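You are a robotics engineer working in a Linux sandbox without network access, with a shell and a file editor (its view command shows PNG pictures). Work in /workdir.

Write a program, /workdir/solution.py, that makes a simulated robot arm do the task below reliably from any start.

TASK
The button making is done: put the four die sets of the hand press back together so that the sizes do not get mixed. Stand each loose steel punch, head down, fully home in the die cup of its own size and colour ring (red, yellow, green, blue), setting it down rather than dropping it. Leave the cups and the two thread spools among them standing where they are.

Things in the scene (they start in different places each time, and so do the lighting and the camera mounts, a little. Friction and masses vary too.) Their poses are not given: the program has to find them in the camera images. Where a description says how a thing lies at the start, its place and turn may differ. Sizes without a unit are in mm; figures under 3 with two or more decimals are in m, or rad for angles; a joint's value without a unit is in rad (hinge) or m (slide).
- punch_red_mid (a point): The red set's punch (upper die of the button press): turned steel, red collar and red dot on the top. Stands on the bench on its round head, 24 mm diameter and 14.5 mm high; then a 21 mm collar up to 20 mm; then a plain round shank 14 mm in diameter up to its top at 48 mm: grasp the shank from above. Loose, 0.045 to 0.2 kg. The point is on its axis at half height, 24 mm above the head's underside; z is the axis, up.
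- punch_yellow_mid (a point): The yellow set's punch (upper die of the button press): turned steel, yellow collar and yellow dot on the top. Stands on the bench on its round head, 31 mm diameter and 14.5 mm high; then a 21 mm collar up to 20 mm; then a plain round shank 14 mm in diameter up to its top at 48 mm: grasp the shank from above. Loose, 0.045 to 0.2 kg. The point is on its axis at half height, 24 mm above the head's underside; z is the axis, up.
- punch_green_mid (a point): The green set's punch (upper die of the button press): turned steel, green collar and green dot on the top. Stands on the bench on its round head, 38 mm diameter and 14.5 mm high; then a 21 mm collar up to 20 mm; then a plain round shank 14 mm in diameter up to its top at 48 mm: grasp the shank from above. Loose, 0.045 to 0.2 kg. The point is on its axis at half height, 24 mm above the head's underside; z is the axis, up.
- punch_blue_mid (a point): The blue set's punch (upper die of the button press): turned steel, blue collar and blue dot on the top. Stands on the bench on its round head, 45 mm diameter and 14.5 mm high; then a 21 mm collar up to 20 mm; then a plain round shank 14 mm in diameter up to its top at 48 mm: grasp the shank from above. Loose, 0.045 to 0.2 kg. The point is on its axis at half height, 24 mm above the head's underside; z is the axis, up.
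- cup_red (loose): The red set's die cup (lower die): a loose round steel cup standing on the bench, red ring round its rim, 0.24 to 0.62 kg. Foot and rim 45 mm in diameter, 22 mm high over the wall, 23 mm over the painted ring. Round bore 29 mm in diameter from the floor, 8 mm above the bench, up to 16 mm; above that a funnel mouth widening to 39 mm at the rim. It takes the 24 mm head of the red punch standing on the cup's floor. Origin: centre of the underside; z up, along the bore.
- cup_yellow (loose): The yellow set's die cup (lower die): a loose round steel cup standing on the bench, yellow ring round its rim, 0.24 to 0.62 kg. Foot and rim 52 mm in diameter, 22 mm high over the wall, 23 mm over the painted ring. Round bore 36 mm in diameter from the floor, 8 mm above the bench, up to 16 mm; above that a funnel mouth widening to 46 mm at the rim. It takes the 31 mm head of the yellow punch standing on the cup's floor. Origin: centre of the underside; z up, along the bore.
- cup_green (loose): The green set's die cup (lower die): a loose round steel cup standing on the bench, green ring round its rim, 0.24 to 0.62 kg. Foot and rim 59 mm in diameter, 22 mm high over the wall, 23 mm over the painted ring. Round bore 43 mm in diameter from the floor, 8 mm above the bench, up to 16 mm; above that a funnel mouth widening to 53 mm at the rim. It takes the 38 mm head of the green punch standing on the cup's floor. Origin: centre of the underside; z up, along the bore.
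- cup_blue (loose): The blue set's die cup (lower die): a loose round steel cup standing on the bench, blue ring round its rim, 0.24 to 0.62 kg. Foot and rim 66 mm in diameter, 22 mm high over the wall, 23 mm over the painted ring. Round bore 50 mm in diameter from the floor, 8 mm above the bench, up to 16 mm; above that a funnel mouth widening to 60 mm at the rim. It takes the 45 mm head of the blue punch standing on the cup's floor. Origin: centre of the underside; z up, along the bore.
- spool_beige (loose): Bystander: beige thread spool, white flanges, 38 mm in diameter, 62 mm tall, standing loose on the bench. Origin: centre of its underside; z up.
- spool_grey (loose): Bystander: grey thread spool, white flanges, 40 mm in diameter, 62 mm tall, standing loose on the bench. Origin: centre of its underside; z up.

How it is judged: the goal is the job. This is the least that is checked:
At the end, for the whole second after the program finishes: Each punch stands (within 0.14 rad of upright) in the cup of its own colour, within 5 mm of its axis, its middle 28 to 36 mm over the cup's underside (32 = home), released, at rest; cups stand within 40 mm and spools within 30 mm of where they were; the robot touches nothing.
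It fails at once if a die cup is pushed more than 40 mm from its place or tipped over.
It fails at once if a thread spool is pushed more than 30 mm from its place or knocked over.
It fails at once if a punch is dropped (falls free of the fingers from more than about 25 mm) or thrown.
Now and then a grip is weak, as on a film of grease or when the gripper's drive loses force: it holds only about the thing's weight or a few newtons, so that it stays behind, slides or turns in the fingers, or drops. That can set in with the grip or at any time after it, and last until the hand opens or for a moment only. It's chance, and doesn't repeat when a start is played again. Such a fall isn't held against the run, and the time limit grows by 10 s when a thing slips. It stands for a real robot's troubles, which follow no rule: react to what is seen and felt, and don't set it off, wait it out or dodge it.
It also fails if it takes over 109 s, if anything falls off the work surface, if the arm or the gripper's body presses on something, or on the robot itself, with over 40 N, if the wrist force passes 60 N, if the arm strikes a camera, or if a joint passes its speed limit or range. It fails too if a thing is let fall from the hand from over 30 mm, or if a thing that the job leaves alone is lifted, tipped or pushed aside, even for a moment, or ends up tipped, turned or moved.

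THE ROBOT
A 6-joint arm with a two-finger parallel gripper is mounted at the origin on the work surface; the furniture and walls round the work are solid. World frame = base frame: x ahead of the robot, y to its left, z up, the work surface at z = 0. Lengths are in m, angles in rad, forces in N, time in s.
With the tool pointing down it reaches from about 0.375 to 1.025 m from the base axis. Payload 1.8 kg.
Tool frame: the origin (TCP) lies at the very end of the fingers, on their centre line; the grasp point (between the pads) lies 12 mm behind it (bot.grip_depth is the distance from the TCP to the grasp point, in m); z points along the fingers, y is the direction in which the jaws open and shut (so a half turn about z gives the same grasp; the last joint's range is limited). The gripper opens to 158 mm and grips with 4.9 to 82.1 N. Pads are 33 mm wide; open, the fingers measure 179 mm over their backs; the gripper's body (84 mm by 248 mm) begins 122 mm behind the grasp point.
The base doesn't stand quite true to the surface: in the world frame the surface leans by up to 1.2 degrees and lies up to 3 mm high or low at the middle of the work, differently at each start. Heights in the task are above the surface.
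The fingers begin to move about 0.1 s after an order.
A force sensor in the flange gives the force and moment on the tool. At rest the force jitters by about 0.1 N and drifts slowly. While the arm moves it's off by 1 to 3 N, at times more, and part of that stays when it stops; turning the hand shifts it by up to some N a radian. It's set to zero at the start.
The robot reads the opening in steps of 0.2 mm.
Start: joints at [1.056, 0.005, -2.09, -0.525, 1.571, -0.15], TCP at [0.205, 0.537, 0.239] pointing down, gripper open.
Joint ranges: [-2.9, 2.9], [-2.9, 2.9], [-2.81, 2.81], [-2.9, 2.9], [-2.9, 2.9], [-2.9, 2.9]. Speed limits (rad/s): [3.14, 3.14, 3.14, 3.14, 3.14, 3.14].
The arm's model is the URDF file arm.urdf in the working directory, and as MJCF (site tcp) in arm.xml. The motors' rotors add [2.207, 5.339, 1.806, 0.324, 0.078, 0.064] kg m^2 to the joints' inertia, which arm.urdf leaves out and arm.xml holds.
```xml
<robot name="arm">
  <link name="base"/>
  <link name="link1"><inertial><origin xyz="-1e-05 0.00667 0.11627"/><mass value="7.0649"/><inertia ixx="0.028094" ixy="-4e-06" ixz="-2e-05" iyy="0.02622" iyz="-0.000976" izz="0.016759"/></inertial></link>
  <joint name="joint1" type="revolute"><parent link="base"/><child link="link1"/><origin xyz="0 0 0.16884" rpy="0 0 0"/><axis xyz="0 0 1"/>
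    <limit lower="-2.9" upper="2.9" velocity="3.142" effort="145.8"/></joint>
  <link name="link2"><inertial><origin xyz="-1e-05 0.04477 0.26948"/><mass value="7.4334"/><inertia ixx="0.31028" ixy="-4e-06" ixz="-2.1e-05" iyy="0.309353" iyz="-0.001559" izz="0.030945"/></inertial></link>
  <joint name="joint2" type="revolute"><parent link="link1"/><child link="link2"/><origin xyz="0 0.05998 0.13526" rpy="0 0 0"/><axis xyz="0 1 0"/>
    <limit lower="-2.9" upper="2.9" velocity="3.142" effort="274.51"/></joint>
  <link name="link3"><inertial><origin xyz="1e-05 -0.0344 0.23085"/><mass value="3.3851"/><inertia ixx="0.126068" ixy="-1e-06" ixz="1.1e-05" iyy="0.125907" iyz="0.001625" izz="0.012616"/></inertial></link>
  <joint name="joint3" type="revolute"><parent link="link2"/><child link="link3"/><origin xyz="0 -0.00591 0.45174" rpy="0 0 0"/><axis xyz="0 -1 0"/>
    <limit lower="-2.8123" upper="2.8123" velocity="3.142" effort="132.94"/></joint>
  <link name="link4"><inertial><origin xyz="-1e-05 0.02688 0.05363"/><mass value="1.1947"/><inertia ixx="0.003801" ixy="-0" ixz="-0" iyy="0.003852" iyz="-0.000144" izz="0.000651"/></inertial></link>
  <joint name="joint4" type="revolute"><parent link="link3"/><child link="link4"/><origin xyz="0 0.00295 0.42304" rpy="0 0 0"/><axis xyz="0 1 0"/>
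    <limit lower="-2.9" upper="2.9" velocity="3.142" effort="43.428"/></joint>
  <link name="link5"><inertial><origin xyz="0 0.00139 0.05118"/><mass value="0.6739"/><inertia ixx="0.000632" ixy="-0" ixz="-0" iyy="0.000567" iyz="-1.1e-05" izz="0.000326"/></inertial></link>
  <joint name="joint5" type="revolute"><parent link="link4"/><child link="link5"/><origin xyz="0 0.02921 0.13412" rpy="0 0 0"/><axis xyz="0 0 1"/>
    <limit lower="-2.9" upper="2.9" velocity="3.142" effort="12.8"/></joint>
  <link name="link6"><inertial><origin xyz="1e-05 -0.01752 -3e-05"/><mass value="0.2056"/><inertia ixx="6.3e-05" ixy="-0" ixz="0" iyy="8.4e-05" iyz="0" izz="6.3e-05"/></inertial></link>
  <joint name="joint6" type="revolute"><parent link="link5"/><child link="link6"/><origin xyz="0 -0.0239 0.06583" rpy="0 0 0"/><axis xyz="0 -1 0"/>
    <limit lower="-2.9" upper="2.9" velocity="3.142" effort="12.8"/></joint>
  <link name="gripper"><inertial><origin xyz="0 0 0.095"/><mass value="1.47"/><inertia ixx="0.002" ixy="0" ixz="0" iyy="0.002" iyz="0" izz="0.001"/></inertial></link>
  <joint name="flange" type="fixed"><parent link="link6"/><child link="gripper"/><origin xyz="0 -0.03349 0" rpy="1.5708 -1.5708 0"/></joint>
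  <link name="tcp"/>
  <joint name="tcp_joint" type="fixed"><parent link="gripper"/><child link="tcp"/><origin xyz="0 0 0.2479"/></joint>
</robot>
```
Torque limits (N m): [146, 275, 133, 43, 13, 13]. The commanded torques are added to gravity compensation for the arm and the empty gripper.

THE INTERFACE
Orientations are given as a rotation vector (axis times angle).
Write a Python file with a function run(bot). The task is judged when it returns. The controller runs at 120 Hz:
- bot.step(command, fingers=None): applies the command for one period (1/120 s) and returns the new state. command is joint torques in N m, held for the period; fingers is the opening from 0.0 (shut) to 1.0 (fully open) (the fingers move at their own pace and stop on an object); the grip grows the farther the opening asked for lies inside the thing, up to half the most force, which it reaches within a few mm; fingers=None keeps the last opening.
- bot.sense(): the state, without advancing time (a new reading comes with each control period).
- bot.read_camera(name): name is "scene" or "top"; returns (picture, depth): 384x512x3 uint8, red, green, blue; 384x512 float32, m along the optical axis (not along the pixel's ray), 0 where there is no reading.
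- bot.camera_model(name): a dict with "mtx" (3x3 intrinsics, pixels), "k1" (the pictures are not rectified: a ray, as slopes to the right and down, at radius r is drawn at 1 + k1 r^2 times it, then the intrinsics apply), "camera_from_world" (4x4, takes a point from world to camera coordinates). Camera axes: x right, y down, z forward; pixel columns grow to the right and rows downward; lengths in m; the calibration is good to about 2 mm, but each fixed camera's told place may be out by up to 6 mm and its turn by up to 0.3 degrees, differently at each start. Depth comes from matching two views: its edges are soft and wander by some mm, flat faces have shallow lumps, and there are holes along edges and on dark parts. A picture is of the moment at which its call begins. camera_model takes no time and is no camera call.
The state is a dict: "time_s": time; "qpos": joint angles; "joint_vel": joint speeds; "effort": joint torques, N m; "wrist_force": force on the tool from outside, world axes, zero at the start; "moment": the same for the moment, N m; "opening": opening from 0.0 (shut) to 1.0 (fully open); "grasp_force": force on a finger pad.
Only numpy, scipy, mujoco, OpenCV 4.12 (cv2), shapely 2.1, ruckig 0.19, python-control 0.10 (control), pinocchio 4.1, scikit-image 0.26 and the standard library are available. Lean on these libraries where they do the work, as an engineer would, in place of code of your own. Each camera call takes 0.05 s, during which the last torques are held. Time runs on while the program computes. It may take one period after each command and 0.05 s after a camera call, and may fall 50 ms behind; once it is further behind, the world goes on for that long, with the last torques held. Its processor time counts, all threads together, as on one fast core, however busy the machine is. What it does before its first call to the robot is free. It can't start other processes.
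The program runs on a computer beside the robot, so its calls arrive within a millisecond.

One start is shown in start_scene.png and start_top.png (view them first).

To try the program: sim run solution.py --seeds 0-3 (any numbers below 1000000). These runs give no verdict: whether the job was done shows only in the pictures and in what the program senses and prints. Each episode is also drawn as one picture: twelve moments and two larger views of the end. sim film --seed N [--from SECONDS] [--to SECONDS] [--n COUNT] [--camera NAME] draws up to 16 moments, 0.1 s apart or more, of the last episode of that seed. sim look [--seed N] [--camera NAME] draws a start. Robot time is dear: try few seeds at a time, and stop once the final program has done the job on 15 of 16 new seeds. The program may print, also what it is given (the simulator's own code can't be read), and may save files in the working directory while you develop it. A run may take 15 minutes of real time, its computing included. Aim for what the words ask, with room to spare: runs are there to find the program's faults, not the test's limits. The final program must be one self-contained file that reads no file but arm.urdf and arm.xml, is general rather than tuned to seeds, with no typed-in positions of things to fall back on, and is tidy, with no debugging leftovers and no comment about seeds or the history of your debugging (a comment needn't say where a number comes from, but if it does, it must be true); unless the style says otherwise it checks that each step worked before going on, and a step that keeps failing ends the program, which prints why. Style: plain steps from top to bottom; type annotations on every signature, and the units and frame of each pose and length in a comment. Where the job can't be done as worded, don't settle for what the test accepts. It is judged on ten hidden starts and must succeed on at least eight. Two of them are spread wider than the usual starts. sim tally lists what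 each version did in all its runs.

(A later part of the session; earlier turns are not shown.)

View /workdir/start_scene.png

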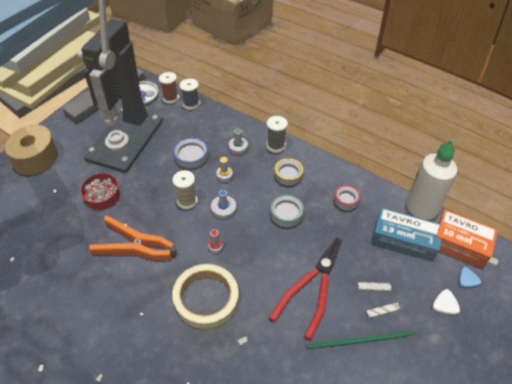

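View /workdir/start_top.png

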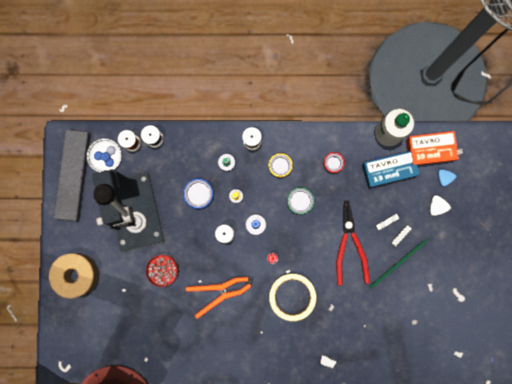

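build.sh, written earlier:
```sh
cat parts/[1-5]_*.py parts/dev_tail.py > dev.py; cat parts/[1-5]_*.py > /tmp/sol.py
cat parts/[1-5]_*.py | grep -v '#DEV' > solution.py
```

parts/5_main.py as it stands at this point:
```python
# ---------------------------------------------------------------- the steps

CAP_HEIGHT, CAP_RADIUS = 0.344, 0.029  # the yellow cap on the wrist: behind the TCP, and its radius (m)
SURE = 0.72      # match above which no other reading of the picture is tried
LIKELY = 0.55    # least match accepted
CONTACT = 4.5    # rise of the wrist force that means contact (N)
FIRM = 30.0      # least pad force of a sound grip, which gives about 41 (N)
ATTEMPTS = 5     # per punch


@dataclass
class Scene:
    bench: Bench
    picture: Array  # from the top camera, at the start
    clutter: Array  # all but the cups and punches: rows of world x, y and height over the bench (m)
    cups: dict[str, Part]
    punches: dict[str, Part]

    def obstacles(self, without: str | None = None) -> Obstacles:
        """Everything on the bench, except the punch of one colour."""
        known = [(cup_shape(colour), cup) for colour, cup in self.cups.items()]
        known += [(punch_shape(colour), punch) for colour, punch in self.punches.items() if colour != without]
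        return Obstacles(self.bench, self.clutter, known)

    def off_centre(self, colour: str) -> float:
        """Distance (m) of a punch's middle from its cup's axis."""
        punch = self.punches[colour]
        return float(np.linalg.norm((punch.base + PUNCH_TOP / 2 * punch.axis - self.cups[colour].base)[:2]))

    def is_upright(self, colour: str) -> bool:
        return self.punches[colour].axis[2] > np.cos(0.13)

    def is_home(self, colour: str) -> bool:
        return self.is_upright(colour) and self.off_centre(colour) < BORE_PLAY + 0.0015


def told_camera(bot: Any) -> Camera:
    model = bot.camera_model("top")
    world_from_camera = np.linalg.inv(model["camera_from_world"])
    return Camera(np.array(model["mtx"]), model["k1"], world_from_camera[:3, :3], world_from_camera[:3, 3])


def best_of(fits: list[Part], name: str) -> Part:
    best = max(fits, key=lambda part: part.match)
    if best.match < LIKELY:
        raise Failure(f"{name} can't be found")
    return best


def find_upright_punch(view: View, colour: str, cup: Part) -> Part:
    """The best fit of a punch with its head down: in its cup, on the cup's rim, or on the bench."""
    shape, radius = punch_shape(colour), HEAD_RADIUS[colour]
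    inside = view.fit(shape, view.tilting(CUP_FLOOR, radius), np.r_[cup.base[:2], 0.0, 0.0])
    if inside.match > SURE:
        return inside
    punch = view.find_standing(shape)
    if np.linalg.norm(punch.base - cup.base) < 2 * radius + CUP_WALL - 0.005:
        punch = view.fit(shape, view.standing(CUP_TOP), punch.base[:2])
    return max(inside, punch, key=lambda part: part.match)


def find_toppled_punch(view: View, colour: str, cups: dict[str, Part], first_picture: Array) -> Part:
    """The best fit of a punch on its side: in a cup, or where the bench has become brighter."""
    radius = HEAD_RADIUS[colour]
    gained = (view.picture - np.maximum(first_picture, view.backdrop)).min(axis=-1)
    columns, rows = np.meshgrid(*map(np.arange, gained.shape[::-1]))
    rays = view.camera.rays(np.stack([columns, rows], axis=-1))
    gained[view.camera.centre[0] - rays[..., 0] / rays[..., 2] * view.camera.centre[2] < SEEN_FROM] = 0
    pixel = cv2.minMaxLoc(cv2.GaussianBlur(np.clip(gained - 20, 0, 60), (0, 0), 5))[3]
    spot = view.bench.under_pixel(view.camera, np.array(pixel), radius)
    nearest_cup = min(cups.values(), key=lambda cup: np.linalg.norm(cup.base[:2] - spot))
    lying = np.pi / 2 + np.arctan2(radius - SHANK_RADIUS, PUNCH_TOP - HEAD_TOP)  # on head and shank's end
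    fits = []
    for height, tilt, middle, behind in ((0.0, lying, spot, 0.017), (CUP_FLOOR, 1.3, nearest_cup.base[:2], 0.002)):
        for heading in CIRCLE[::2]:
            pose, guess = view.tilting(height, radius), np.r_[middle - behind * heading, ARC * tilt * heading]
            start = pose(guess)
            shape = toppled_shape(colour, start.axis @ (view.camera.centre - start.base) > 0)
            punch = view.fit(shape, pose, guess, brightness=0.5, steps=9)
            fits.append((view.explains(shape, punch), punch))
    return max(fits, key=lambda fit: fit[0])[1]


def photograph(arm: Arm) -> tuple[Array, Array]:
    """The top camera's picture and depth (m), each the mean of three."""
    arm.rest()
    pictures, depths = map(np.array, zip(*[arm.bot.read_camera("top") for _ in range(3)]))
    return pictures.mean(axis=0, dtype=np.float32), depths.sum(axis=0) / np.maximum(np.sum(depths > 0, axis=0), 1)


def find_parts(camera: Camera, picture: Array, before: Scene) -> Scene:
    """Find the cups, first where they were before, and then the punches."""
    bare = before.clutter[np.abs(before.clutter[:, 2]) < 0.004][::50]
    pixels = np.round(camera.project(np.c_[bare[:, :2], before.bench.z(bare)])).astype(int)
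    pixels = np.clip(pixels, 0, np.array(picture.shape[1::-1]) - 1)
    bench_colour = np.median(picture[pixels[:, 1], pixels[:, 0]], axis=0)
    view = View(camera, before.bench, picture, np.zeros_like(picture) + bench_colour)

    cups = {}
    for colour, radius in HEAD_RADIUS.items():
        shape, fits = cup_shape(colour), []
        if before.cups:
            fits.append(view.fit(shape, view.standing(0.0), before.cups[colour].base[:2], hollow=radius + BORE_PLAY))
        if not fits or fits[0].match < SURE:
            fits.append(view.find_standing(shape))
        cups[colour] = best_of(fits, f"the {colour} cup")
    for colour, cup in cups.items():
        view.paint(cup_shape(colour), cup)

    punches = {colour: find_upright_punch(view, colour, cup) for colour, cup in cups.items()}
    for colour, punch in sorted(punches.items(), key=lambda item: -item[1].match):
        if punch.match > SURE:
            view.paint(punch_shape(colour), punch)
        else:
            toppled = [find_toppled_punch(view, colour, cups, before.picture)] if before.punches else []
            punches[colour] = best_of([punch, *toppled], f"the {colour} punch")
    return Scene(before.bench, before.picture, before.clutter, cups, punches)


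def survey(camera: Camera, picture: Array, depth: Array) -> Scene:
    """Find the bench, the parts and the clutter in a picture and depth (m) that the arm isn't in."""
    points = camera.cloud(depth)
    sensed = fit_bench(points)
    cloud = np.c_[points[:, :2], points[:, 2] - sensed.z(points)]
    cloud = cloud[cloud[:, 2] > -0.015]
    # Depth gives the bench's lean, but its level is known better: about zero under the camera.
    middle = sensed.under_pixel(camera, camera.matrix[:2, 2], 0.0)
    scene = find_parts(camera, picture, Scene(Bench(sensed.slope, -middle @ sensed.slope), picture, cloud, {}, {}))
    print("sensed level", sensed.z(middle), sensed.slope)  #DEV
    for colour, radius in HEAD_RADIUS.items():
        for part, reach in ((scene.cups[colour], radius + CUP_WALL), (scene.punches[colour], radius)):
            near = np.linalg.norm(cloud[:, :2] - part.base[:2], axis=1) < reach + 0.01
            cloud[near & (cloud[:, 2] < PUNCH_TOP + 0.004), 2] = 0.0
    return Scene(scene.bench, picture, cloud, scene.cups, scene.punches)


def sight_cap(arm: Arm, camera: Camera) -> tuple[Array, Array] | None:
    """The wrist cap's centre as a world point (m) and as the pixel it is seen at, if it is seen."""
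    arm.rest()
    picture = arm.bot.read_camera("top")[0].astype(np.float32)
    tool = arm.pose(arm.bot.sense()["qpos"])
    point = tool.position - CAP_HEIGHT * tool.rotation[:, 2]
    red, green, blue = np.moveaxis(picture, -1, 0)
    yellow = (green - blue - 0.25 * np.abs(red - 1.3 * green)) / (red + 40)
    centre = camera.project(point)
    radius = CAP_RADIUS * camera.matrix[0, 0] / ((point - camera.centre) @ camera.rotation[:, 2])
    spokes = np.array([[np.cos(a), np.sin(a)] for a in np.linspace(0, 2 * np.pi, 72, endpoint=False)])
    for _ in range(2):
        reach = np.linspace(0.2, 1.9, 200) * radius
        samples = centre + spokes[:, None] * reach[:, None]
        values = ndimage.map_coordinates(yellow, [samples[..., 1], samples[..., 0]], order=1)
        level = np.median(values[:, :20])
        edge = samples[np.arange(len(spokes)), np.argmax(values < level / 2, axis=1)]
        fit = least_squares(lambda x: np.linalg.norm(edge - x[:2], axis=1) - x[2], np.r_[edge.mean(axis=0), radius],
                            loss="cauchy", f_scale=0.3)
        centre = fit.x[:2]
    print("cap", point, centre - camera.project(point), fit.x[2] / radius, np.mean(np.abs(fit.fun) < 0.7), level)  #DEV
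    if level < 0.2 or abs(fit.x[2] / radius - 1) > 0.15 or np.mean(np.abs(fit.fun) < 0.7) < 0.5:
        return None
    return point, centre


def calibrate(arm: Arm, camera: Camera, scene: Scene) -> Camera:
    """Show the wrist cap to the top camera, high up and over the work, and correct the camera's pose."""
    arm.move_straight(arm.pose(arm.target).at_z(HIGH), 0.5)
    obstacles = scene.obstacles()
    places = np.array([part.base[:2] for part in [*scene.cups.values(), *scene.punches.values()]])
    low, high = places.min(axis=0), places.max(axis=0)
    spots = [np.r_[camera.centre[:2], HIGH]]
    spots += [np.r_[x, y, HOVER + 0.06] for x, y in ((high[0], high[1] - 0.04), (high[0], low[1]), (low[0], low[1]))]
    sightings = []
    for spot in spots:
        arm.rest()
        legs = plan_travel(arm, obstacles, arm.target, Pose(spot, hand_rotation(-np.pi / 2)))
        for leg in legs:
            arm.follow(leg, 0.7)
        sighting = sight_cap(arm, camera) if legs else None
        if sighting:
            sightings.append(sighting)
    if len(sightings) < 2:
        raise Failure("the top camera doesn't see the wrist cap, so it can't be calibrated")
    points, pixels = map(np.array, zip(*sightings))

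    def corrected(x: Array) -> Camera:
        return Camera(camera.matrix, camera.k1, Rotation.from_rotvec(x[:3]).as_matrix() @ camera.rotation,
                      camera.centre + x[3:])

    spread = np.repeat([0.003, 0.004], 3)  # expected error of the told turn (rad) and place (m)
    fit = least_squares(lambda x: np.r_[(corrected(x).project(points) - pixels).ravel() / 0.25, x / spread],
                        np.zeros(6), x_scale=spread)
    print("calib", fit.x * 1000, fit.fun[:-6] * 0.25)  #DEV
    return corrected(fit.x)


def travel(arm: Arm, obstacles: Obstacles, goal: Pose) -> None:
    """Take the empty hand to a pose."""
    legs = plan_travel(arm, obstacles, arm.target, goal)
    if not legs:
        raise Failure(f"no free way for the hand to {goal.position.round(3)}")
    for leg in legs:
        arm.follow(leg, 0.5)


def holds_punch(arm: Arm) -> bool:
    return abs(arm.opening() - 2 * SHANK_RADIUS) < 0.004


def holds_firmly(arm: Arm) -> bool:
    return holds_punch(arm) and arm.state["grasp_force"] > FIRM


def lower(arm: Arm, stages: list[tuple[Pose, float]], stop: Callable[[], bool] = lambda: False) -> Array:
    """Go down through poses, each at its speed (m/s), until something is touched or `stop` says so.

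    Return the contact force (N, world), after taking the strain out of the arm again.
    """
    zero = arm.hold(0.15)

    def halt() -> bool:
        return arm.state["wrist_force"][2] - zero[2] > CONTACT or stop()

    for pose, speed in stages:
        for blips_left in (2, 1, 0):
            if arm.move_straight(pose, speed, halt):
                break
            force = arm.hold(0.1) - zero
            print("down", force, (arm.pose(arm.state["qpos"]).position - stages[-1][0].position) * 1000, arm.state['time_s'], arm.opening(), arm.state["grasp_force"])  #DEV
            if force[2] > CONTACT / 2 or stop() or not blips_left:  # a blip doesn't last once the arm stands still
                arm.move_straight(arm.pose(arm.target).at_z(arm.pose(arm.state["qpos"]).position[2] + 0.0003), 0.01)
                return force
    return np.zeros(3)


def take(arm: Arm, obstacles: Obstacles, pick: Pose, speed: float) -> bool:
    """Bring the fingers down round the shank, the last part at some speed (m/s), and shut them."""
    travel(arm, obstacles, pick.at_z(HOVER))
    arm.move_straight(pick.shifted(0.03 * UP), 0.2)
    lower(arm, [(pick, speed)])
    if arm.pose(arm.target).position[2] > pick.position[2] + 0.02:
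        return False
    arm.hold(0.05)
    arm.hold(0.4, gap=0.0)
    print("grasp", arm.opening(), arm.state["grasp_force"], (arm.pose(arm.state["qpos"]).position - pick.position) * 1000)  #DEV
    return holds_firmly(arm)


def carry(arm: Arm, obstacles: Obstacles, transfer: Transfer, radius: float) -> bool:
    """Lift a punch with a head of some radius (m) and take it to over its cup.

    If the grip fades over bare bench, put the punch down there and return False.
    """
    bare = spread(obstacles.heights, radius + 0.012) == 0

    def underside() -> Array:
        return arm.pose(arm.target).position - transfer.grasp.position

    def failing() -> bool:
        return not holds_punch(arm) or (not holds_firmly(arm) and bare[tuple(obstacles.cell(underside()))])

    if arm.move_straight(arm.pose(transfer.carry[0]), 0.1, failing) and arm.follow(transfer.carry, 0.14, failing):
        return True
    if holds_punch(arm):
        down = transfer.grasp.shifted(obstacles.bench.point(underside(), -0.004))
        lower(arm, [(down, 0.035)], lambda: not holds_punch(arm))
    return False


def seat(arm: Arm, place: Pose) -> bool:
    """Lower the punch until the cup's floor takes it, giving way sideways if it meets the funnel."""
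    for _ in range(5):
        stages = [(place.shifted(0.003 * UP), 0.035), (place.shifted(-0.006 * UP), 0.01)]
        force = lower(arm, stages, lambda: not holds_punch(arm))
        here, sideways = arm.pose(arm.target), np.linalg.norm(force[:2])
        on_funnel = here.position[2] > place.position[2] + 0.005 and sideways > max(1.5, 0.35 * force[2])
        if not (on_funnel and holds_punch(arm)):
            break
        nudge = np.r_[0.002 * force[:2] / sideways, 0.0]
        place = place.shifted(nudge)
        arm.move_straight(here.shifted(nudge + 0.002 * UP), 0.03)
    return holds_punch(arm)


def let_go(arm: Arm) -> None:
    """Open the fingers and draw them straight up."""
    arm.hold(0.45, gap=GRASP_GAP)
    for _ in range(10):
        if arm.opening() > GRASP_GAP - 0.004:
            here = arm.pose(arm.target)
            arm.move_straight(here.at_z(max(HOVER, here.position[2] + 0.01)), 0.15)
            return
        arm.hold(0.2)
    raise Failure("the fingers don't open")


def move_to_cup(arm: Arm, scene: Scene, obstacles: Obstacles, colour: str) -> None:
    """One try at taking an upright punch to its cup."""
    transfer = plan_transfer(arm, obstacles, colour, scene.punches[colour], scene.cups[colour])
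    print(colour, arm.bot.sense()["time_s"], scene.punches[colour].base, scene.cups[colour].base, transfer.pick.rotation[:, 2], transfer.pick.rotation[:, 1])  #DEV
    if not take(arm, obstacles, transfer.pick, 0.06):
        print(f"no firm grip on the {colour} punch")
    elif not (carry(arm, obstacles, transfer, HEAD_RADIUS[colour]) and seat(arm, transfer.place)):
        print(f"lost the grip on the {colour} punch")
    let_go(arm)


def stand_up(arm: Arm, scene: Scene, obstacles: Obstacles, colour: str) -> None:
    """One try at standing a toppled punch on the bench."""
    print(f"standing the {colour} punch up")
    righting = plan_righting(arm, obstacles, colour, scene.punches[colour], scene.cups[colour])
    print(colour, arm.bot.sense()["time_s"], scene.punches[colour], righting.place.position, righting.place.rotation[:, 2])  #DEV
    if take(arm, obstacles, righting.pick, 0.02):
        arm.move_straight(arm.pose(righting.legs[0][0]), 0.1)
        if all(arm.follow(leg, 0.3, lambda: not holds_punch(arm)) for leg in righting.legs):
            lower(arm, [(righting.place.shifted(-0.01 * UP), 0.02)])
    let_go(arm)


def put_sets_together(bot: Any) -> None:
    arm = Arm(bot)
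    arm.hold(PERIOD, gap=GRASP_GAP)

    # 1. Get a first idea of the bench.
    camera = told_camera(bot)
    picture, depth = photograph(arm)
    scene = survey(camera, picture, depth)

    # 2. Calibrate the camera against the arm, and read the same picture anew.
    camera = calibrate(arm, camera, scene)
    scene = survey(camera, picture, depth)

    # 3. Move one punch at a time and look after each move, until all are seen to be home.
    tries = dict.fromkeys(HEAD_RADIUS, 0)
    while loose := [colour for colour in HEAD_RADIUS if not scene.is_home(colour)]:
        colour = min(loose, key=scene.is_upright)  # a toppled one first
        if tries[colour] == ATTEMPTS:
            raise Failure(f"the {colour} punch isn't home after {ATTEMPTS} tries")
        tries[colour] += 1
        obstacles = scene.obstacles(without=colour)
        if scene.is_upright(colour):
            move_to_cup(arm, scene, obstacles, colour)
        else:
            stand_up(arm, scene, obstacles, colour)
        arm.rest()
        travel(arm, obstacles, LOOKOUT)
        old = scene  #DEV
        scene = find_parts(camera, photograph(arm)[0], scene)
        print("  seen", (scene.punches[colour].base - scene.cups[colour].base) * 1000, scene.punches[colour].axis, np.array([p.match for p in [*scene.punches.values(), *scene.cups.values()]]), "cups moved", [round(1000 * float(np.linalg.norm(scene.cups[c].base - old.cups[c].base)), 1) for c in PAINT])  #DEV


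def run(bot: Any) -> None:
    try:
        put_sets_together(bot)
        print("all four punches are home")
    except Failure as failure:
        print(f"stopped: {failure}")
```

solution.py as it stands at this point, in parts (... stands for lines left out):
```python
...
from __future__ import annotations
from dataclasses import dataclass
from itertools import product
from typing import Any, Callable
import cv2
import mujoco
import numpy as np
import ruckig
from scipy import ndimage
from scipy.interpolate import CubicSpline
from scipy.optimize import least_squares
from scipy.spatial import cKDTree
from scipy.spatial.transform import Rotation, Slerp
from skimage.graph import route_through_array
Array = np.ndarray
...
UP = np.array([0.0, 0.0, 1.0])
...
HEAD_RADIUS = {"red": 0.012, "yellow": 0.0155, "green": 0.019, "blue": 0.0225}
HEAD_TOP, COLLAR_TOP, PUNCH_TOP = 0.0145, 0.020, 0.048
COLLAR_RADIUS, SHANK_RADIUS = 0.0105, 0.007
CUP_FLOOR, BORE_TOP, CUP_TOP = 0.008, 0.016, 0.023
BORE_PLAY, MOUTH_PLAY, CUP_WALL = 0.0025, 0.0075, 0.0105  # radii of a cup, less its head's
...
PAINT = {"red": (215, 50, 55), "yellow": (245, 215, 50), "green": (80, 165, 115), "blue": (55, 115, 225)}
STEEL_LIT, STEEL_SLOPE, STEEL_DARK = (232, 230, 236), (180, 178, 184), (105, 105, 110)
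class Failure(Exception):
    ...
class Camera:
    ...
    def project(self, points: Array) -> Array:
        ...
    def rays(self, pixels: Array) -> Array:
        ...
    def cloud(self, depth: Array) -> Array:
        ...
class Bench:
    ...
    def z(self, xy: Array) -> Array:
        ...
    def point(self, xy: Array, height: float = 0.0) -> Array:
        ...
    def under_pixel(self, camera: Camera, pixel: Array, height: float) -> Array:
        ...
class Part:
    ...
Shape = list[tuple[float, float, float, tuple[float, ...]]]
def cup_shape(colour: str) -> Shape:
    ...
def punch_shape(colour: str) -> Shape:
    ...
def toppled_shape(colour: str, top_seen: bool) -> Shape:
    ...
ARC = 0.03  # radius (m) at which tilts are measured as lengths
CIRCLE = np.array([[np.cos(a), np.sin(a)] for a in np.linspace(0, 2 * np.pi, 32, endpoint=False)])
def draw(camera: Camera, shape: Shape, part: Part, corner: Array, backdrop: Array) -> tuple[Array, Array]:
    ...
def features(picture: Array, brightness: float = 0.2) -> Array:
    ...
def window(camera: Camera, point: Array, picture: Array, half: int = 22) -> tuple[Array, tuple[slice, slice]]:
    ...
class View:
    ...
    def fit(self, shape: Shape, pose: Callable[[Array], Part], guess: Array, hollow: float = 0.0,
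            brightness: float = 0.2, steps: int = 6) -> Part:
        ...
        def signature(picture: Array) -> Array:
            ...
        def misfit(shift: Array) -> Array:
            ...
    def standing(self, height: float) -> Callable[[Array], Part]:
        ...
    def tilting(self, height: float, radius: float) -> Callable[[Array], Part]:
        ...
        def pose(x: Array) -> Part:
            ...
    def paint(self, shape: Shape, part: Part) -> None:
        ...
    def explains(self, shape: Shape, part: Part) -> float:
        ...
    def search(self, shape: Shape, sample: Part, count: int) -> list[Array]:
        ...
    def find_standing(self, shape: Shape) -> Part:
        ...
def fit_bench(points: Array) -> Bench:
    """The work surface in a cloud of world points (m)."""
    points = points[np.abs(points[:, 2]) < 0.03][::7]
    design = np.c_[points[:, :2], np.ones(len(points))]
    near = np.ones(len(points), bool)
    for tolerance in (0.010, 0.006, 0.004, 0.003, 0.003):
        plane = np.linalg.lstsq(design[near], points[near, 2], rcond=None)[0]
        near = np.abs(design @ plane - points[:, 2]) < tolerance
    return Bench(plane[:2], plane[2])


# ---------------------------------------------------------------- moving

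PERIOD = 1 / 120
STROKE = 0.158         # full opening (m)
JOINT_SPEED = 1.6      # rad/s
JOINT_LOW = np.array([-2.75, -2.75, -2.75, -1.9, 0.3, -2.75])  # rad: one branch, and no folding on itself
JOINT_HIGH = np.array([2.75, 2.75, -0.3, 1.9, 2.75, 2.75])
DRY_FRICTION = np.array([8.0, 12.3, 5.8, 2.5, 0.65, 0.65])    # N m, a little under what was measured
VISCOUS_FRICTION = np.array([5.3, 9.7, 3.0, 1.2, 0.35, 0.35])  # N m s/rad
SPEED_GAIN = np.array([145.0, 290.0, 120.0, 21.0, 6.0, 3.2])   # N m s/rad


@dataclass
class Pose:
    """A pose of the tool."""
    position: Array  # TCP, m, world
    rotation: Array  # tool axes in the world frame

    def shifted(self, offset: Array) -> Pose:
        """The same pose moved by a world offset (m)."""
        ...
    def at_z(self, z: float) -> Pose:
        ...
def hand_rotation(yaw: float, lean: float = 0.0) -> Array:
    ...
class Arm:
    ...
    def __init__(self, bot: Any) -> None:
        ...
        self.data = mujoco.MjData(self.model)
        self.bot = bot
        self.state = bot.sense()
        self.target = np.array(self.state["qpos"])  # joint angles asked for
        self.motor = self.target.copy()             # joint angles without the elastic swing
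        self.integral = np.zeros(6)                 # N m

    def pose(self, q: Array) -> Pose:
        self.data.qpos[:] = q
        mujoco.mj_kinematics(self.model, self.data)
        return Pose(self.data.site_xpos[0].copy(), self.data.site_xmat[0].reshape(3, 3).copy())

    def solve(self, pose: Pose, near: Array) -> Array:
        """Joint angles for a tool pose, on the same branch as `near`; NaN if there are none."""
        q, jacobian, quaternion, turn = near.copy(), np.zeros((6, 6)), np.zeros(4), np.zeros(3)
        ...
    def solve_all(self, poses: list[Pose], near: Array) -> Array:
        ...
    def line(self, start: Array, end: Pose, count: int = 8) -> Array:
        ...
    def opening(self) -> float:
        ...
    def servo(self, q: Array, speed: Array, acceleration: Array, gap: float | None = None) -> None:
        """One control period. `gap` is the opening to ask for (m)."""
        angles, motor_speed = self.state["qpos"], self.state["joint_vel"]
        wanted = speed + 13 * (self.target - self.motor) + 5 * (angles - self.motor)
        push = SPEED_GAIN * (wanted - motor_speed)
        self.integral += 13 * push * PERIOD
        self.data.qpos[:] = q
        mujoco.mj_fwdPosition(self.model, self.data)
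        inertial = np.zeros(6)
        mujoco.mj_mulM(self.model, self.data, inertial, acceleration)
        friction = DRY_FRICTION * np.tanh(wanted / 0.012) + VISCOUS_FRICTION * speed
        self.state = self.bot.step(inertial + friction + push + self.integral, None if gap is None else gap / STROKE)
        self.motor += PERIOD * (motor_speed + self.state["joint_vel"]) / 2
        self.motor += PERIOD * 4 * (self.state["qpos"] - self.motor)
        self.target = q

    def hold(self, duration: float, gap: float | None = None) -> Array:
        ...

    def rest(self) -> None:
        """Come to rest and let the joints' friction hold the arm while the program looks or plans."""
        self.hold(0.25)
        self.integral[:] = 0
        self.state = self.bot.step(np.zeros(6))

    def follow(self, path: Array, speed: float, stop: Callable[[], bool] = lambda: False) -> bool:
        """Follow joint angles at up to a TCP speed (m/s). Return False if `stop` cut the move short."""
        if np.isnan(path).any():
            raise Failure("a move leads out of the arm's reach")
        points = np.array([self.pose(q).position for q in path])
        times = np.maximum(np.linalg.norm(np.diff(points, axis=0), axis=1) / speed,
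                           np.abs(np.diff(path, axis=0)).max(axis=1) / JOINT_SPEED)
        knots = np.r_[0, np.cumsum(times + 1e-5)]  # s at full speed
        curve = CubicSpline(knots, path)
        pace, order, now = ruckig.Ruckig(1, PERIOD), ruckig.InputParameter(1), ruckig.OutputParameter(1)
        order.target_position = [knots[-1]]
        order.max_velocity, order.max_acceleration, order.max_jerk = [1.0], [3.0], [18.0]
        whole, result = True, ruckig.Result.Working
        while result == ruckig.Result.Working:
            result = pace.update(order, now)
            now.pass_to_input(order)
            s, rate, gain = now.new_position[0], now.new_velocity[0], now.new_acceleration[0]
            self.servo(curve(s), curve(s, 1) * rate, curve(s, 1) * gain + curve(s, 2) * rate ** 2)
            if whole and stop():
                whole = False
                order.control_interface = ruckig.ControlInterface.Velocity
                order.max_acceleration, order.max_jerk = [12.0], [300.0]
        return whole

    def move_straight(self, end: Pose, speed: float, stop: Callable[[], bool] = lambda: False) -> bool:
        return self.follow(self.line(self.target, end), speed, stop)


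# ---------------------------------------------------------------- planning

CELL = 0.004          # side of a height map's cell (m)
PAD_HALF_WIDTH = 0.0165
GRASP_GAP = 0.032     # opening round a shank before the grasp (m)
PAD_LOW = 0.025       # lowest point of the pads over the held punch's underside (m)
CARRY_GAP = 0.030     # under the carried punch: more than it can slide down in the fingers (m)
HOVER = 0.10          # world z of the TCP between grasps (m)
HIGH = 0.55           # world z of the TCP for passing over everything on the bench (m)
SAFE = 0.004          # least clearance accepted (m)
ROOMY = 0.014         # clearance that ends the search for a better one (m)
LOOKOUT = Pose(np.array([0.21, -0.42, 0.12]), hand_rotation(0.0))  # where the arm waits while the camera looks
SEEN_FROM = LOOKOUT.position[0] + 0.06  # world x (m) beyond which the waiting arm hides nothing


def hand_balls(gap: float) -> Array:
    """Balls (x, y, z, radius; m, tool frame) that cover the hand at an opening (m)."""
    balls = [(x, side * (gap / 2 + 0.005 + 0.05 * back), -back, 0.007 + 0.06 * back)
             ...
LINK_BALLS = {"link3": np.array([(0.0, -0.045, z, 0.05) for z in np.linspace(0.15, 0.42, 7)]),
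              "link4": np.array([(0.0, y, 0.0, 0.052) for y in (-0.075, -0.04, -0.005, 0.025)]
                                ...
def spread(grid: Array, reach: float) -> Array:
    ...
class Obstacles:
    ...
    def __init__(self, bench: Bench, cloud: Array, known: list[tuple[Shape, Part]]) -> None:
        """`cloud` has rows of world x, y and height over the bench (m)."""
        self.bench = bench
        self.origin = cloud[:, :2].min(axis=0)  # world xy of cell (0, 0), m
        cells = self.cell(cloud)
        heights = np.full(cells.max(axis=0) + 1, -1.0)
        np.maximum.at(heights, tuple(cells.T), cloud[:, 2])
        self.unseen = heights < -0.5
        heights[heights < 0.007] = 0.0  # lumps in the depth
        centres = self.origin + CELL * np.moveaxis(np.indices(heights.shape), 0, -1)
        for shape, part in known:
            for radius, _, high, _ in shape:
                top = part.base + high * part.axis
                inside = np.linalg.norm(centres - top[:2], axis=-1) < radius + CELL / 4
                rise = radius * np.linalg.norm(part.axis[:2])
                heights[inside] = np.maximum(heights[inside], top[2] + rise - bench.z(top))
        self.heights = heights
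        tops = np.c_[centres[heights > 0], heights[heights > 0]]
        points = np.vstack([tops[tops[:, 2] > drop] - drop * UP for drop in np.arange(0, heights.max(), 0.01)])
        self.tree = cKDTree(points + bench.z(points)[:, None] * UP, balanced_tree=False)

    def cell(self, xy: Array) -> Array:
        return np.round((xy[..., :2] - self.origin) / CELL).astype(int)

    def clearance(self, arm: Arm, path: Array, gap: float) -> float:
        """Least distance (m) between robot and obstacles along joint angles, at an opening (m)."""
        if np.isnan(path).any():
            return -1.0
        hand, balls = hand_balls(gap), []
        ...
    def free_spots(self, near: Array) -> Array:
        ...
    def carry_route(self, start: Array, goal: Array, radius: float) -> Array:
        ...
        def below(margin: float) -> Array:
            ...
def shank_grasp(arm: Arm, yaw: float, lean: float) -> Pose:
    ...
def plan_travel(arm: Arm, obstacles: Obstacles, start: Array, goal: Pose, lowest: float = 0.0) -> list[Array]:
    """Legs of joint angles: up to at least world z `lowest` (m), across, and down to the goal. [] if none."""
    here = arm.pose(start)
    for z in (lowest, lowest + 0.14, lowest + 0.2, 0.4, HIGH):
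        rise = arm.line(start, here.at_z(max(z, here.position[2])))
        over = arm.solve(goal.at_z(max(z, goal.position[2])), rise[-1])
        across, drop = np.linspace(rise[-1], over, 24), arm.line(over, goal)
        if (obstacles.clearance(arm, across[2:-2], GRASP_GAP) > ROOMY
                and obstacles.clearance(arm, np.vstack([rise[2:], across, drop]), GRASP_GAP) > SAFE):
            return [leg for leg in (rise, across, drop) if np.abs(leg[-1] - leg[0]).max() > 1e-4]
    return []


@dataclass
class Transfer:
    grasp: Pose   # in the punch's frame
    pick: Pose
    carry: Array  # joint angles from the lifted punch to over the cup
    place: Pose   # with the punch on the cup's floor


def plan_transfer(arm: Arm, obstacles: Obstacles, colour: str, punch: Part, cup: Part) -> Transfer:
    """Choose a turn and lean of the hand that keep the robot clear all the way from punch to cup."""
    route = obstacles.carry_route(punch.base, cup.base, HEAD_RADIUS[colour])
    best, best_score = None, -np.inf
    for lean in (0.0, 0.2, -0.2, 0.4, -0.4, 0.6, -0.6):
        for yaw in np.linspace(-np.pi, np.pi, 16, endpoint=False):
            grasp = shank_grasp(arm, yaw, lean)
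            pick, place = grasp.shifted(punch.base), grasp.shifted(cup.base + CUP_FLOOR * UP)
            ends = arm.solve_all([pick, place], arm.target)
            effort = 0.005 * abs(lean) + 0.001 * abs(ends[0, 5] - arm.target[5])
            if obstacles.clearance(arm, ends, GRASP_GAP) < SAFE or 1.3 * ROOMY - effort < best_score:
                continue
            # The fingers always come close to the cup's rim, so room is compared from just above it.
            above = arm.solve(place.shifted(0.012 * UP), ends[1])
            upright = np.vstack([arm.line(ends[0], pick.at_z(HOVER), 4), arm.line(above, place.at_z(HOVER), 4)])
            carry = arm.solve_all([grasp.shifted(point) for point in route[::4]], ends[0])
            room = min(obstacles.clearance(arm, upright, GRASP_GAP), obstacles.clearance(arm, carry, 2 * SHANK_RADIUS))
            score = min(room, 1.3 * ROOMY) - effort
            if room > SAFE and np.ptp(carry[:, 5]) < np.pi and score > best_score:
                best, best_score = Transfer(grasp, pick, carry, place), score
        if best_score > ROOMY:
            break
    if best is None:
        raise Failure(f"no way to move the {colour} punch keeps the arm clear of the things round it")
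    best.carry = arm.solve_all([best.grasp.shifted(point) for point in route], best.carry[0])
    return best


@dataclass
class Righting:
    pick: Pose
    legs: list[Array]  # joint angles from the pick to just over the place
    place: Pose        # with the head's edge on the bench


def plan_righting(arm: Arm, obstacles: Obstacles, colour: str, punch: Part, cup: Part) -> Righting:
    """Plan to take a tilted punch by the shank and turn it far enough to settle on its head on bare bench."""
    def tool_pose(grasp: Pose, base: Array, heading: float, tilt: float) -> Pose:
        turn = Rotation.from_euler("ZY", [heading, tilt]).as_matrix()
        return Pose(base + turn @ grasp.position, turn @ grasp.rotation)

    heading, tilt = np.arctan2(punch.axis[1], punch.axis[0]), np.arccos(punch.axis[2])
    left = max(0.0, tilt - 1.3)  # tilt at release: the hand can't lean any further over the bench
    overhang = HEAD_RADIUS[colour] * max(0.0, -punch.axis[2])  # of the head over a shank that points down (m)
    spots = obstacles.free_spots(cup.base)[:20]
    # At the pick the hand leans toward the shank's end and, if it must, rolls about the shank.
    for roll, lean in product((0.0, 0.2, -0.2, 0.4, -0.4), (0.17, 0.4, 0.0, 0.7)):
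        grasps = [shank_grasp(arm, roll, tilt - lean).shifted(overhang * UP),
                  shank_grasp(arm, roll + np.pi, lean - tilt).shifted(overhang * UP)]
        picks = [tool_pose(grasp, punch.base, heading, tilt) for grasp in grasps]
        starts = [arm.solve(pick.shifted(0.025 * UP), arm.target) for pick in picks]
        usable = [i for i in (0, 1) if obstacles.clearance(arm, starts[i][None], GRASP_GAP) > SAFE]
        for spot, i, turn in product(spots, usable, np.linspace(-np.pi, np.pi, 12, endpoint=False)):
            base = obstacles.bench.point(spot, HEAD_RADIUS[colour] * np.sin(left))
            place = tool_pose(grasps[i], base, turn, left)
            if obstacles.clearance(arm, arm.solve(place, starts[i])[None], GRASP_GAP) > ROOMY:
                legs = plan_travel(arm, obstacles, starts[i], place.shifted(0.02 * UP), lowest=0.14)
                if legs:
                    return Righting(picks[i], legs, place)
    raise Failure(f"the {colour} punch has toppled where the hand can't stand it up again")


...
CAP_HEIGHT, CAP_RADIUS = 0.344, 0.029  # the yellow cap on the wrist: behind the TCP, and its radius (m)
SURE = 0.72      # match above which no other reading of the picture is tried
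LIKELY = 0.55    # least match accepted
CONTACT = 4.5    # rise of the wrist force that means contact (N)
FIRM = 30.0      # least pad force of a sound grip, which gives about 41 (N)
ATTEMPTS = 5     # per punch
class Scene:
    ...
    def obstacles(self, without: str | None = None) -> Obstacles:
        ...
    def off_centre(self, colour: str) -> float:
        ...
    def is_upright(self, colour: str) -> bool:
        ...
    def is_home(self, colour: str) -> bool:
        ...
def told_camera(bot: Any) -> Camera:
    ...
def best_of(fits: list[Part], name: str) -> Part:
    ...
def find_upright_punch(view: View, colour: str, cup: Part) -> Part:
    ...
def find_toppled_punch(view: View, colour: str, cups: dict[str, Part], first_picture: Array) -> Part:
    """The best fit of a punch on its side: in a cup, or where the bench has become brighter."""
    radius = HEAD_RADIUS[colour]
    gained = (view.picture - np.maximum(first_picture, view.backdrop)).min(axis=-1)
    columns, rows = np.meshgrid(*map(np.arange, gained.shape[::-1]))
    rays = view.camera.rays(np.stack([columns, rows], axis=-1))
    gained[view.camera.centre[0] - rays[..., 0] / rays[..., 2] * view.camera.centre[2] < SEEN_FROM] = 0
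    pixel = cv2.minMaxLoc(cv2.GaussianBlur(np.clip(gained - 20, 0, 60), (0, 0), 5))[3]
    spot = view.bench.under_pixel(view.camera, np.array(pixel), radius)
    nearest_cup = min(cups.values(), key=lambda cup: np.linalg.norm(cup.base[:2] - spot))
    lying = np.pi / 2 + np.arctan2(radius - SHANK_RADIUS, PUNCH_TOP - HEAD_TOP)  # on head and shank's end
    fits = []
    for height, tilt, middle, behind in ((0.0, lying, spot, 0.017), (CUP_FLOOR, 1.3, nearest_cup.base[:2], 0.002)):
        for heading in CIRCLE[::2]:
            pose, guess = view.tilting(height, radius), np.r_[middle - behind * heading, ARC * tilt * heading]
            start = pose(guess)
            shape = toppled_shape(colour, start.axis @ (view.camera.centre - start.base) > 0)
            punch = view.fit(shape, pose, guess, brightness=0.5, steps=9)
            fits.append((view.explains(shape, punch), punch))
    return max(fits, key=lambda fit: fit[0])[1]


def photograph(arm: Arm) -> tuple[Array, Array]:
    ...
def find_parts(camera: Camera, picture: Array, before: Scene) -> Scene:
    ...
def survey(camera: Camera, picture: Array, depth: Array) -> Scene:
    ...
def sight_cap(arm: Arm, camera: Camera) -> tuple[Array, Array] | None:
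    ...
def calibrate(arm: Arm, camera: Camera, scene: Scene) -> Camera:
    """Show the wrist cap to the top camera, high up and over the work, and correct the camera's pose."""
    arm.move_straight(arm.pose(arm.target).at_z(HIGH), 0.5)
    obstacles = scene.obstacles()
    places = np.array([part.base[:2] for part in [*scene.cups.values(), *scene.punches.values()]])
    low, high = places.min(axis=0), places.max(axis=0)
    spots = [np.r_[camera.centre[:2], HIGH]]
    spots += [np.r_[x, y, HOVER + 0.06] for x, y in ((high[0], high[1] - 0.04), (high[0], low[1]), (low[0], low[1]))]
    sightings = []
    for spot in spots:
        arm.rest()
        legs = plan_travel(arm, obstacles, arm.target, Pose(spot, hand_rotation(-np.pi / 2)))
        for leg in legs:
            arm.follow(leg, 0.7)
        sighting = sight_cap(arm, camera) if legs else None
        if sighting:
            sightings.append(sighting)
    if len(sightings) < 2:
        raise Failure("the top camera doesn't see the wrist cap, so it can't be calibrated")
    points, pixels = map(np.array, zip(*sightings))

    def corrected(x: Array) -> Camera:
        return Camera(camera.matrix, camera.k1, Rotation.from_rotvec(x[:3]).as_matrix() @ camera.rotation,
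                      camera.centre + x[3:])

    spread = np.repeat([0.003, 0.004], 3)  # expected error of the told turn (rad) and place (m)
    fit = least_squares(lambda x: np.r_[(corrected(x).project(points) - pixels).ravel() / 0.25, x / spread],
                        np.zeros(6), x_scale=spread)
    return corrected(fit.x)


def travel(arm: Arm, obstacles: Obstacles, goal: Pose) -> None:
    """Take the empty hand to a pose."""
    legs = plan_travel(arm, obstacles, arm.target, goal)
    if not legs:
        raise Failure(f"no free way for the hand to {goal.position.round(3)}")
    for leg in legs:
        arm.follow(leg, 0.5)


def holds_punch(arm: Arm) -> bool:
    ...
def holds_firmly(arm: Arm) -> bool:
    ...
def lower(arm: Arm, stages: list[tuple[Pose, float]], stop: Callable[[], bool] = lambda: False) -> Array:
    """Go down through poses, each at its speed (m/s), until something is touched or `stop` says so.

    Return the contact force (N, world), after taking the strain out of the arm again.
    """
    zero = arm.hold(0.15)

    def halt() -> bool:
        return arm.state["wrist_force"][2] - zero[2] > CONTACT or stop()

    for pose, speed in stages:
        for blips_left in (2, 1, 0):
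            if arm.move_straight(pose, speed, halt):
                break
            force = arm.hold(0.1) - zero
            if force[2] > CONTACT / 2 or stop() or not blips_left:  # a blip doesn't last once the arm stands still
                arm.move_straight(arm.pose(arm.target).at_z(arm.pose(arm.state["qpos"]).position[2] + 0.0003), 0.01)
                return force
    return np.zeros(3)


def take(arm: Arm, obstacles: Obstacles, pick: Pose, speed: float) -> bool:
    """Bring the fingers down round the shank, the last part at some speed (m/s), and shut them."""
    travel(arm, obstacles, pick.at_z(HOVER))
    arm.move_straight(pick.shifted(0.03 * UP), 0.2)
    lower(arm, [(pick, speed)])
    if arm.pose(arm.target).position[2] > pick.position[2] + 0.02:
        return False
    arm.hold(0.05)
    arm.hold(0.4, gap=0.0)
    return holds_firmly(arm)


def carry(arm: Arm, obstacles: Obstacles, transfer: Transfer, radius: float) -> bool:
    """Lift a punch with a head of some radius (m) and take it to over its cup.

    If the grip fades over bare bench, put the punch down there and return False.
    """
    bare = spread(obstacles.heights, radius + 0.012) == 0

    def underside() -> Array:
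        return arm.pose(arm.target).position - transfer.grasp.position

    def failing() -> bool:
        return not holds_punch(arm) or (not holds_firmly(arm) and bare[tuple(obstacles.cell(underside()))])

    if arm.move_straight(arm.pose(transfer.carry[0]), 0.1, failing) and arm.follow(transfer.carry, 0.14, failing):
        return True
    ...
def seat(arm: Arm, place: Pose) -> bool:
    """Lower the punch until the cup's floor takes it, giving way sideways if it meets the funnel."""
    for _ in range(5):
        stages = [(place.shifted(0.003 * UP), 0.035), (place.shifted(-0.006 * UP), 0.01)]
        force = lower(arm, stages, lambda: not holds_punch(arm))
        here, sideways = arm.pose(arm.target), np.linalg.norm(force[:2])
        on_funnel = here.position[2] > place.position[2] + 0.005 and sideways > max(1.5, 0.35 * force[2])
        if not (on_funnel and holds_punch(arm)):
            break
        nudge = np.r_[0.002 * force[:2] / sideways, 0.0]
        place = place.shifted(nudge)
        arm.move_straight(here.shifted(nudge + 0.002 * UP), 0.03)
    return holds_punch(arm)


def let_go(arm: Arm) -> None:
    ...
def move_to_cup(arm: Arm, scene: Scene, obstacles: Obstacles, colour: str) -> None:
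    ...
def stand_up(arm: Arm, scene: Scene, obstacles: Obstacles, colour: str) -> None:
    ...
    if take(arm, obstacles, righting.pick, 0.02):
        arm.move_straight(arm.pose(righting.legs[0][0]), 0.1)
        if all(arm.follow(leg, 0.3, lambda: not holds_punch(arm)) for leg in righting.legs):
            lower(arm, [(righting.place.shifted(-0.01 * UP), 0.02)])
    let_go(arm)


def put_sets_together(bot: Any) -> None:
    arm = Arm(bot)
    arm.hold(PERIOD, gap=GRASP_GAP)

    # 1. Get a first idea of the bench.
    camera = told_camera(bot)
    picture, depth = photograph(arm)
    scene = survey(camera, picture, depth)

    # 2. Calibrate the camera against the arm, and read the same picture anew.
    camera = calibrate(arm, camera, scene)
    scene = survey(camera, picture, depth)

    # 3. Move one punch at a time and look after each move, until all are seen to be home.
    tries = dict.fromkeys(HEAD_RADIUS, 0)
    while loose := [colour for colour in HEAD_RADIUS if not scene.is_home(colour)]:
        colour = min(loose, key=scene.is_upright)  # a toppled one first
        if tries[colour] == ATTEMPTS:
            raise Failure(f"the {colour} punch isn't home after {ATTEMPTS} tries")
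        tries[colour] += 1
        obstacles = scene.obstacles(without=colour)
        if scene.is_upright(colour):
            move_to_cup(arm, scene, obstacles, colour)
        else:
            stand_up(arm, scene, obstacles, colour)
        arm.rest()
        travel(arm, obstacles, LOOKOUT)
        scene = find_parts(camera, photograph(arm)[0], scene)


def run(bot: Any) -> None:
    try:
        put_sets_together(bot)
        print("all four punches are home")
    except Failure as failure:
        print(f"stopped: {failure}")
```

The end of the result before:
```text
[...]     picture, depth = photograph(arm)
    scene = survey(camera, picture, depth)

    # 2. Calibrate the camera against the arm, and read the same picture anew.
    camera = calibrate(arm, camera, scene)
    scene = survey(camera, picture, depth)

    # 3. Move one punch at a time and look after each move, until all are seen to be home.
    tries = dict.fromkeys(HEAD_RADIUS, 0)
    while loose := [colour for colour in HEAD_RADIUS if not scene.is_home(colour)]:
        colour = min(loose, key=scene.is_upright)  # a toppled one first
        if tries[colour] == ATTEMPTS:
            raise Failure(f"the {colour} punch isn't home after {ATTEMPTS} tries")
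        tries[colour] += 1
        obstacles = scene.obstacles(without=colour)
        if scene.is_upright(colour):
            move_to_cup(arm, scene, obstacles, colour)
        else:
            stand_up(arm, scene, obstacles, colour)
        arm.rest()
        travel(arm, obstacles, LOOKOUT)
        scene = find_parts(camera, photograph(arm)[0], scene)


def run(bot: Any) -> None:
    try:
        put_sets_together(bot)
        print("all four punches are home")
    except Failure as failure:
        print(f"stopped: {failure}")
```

```bash
cd /workdir; python3 - <<'E'
s=open('parts/4_plan.py').read()
s=s.replace("PAD_HALF_WIDTH = 0.0165\n","PAD_HALF_WIDTH = 0.0165  # m, along the tool's x\n")
s=s.replace("# where the arm waits while the camera looks","# world pose out of the top camera's way (m)")
s=s.replace('''    def cell(self, xy: Array) -> Array:
''','''    def cell(self, xy: Array) -> Array:
        """Map indices of world points (m)."""
''').replace("self.heights = heights\n","self.heights = heights  # over the bench (m)\n")
s=s.replace("            carry = arm.solve_all([grasp","            across = arm.solve_all([grasp").replace("            room = min(obstacles.clearance(arm, upright, GRASP_GAP), obstacles.clearance(arm, carry, 2 * SHANK_RADIUS))","            room = min(obstacles.clearance(arm, upright, GRASP_GAP), obstacles.clearance(arm, across, 2 * SHANK_RADIUS))").replace("np.ptp(carry[:, 5])","np.ptp(across[:, 5])").replace("Transfer(grasp, pick, carry, place)","Transfer(grasp, pick, across, place)")
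s=s.replace('''    grasp: Pose   # in the punch's frame
    pick: Pose
''','''    grasp: Pose   # m, the punch's frame
    pick: Pose    # m, world
''').replace("# with the punch on the cup's floor","# m, world: with the punch on the cup's floor").replace("    pick: Pose\n","    pick: Pose         # m, world\n").replace("# with the head's edge on the bench","# m, world: with the head's edge on the bench")
s=s.replace('''tilt: float) -> Pose:
''','''tilt: float) -> Pose:
        """World pose (m) of a grasp on a punch whose base is at a world point (m)."""
''')
open('parts/4_plan.py','w').write(s)
s=open('parts/3_arm.py').read()
s=s.replace('''    def pose(self, q: Array) -> Pose:
''','''    def pose(self, q: Array) -> Pose:
        """The tool's world pose (m) at joint angles."""
''').replace('''= lambda: False) -> bool:
        return self.follow(self.line''','''= lambda: False) -> bool:
        """Like `follow`, along the straight line to a world pose (m)."""
        return self.follow(self.line''').replace('''"""A pose of the tool."""''','''"""A pose of the tool, in the world frame unless its use says otherwise."""''')
s=s.replace("        angles, motor_speed =","        # The angles are read at the links and the speeds at the motors: a stiff speed loop runs on the\n        # motors, and giving way to the joints' twist damps the links' swing.\n        angles, motor_speed =")
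open('parts/3_arm.py','w').write(s)
s=open('parts/5_main.py').read()
s=s.replace("    spread = np.repeat","    doubt = np.repeat").replace("x / spread]","x / doubt]").replace("x_scale=spread","x_scale=doubt")
s=s.replace('''    def corrected(x: Array) -> Camera:
''','''    def corrected(x: Array) -> Camera:
        """The camera turned by x[:3] (rad) and moved by x[3:] (m), both in world axes."""
''')
s=s.replace("    spots = [np.r_[camera.centre[:2], HIGH]]\n","    spots = [np.r_[camera.centre[:2], HIGH]]  # for the TCP: m, world\n")
s=s.replace('"""Take the empty hand to a pose."""','"""Take the empty hand to a world pose (m)."""').replace('"""Go down through poses, each at its speed (m/s), until something is touched or `stop` says so.','"""Go down through world poses (m), each at its speed (m/s), until a touch or until `stop` says so.')
s=s.replace('"""Bring the fingers down round the shank, the last part at some speed (m/s), and shut them."""','"""Bring the fingers down to a world pose (m) round the shank, at last at some speed (m/s), and shut them."""')
s=s.replace('"""Lower the punch until the cup\'s floor takes it, giving way sideways if it meets the funnel."""','"""Lower the punch to the cup\'s floor, expected at a world pose (m); give way sideways on the funnel."""')
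s=s.replace('''    def underside() -> Array:
''','''    def underside() -> Array:
        """Of the held punch: m, world."""
''')
s=s.replace('''    gained[view.camera.centre[0] - rays[..., 0] / rays[..., 2] * view.camera.centre[2] < SEEN_FROM] = 0
''','''    bench_x = view.camera.centre[0] - rays[..., 0] / rays[..., 2] * view.camera.centre[2]  # m, world
    gained[bench_x < SEEN_FROM] = 0
''').replace("    fits = []\n    for height, tilt","    fits = []\n    # Guesses: height of the support (m), tilt, world xy seen (m), and how far behind it the base lies (m).\n    for height, tilt")
s=s.replace("def put_sets_together(bot: Any) -> None:\n",'def put_sets_together(bot: Any) -> Scene:\n    """Do the job and return the scene as last seen."""\n')
s=s.replace('''for c in PAINT])  #DEV

''','''for c in PAINT])  #DEV
    return scene

''')
s=s[:s.index("def run(")]+'''def run(bot: Any) -> None:
    try:
        scene = put_sets_together(bot)
    except Failure as failure:
        print(f"stopped: {failure}")
        return
    offsets = ", ".join(f"{colour} {1000 * scene.off_centre(colour):.1f}" for colour in HEAD_RADIUS)
    print(f"all four punches are home; mm off their cups' axes: {offsets}")
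'''
open('parts/5_main.py','w').write(s)
E
sh build.sh; awk 'length>120{print FILENAME": "FNR": "length}' solution.py
cat > parts/dev_off.py <<'E'

_seat = seat; _N = [0]
def seat(arm, place):
    a = 1.7 * _N[0] + .5; _N[0] += 1; o = 0.005 * np.array([np.cos(a), np.sin(a), 0]); print('OFFSET', o * 1000)
    arm.move_straight(arm.pose(arm.target).shifted(o), .05)
    return _seat(arm, place.shifted(o))
E
cat dev.py parts/dev_off.py > off.py; sim run off.py --seeds 5 | grep -v -e "cap \[" -e sensed
```

```text
seed 5: ran (95.96 s, 3.19 s of it while the program computed)
  peaks (forces smoothed over 0.04 s; joint_speed as a share of its limit): {'wrist_N': 9.99, 'joint_speed': 0.51}
  printed:
    calib [ 0.683 -2.048  2.006 -1.392 -0.856  5.051] [ 0.018  0.031  0.038 -0.06  -0.159 -0.11   0.091  0.116]
    red 9.7 [ 0.376 -0.316 -0.   ] [ 0.563 -0.379 -0.001] [-0.  0. -1.] [-0.924  0.383  0.   ]
    grasp 0.013081935647327085 40.96097096800804 [ 0.108 -0.125  0.175]
    OFFSET [4.388 2.397 0.   ]
    down [-0.675  0.388  7.162] [ 0.802 -1.209  6.002] 19.8167 0.013081935647327085 40.96579995006323
      seen [2.174 1.345 8.28 ] [-0.011 -0.018  1.   ] [0.953 0.906 0.937 0.92  0.927 0.913 0.866 0.876] cups moved [3.2, 0.0, 0.0, 0.1]
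    yellow 25.1167 [ 0.543 -0.461 -0.003] [ 0.488 -0.219  0.002] [ 0. -0. -1.] [ 0.924 -0.383  0.   ]
    grasp 0.013386166708892831 22.979293763637543 [ 0.092 -0.036  0.153]
    no firm grip on the yellow punch
      seen [  55.754 -242.937   -4.391] [0. 0. 1.] [0.952 0.9   0.936 0.92  0.953 0.913 0.866 0.876] cups moved [0.0, 0.0, 0.0, 0.0]
    yellow 32.4833 [ 0.544 -0.462 -0.003] [ 0.488 -0.219  0.002] [ 0. -0. -1.] [ 0.924 -0.383  0.   ]
    grasp 0.013081935647327085 40.97447058185935 [0.055 0.114 0.091]
    lost the grip on the yellow punch
      seen [ -96.524 -101.013   -1.896] [0. 0. 1.] [0.953 0.931 0.936 0.92  0.953 0.913 0.866 0.876] cups moved [0.0, 0.0, 0.0, 0.0]
    yellow 44.175 [ 0.392 -0.32  -0.   ] [ 0.488 -0.219  0.002] [ 0. -0. -1.] [ 0.924 -0.383  0.   ]
    grasp 0.013081935647327085 40.94960002228618 [ 0.094 -0.019  0.104]
    OFFSET [-2.943  4.042  0.   ]
    down [-0.589  0.191  8.05 ] [ 1.31  -0.9    5.843] 54.5083 0.013081935647327085 40.953496880829334
      seen [0.051 2.55  8.625] [-0.013 -0.035  0.999] [0.953 0.906 0.936 0.92  0.953 0.928 0.868 0.877] cups moved [0.0, 2.6, 0.0, 0.0]
    green 58.7417 [ 0.387 -0.218  0.002] [ 0.508 -0.318 -0.   ] [ 0. -0. -1.] [ 0.383 -0.924  0.   ]
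    grasp 0.013081935647327085 41.050890600308776 [ 0.201 -0.101  0.167]
    lost the grip on the green punch
      seen [-119.671  101.03     1.77 ] [0. 0. 1.] [0.953 0.907 0.934 0.92  0.953 0.922 0.863 0.875] cups moved [0.0, 0.1, 0.0, 0.0]
    green 67.2583 [ 0.389 -0.217  0.002] [ 0.508 -0.318 -0.   ] [ 0. -0. -1.] [ 0.383 -0.924  0.   ]
    grasp 0.013081935647327085 41.04905384592712 [ 0.249 -0.268  0.277]
    OFFSET [-3.63  -3.439  0.   ]
    down [-0.638  1.253  7.243] [ 0.997 -0.696  6.098] 76.9333 0.013081935647327085 41.08561880886555
      seen [-0.556 -0.812  8.546] [-0.022 -0.02   1.   ] [0.953 0.908 0.924 0.92  0.953 0.921 0.868 0.875] cups moved [0.0, 0.0, 3.1, 0.0]
    blue 81.0167 [ 0.583 -0.286  0.   ] [ 0.469 -0.4   -0.002] [ 0. -0. -1.] [ 0.707 -0.707  0.   ]
    grasp 0.013081935647327085 40.982501562684774 [ 0.153 -0.08   0.286]
    OFFSET [ 3.878 -3.156  0.   ]
    down [-0.087  0.494  0.456] [ 0.068 -0.135 13.569] 89.4833 0.013081935647327085 40.97989909350872
    down [-0.874  1.288  5.96 ] [ 0.632 -0.587  6.423] 90.8583 0.013081935647327085 41.007325295358896
      seen [ 1.715 -1.287  8.141] [-0.007 -0.     1.   ] [0.952 0.907 0.925 0.921 0.952 0.92  0.86  0.867] cups moved [0.0, 0.0, 0.2, 3.2]
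    all four punches are home; mm off their cups' axes: red 2.1, yellow 1.6, green 1.5, blue 2.0
    data/r_1799223785205.pkl
seed 5 drawn, picture: /workdir/pics/film_39_5.png
1 run
```

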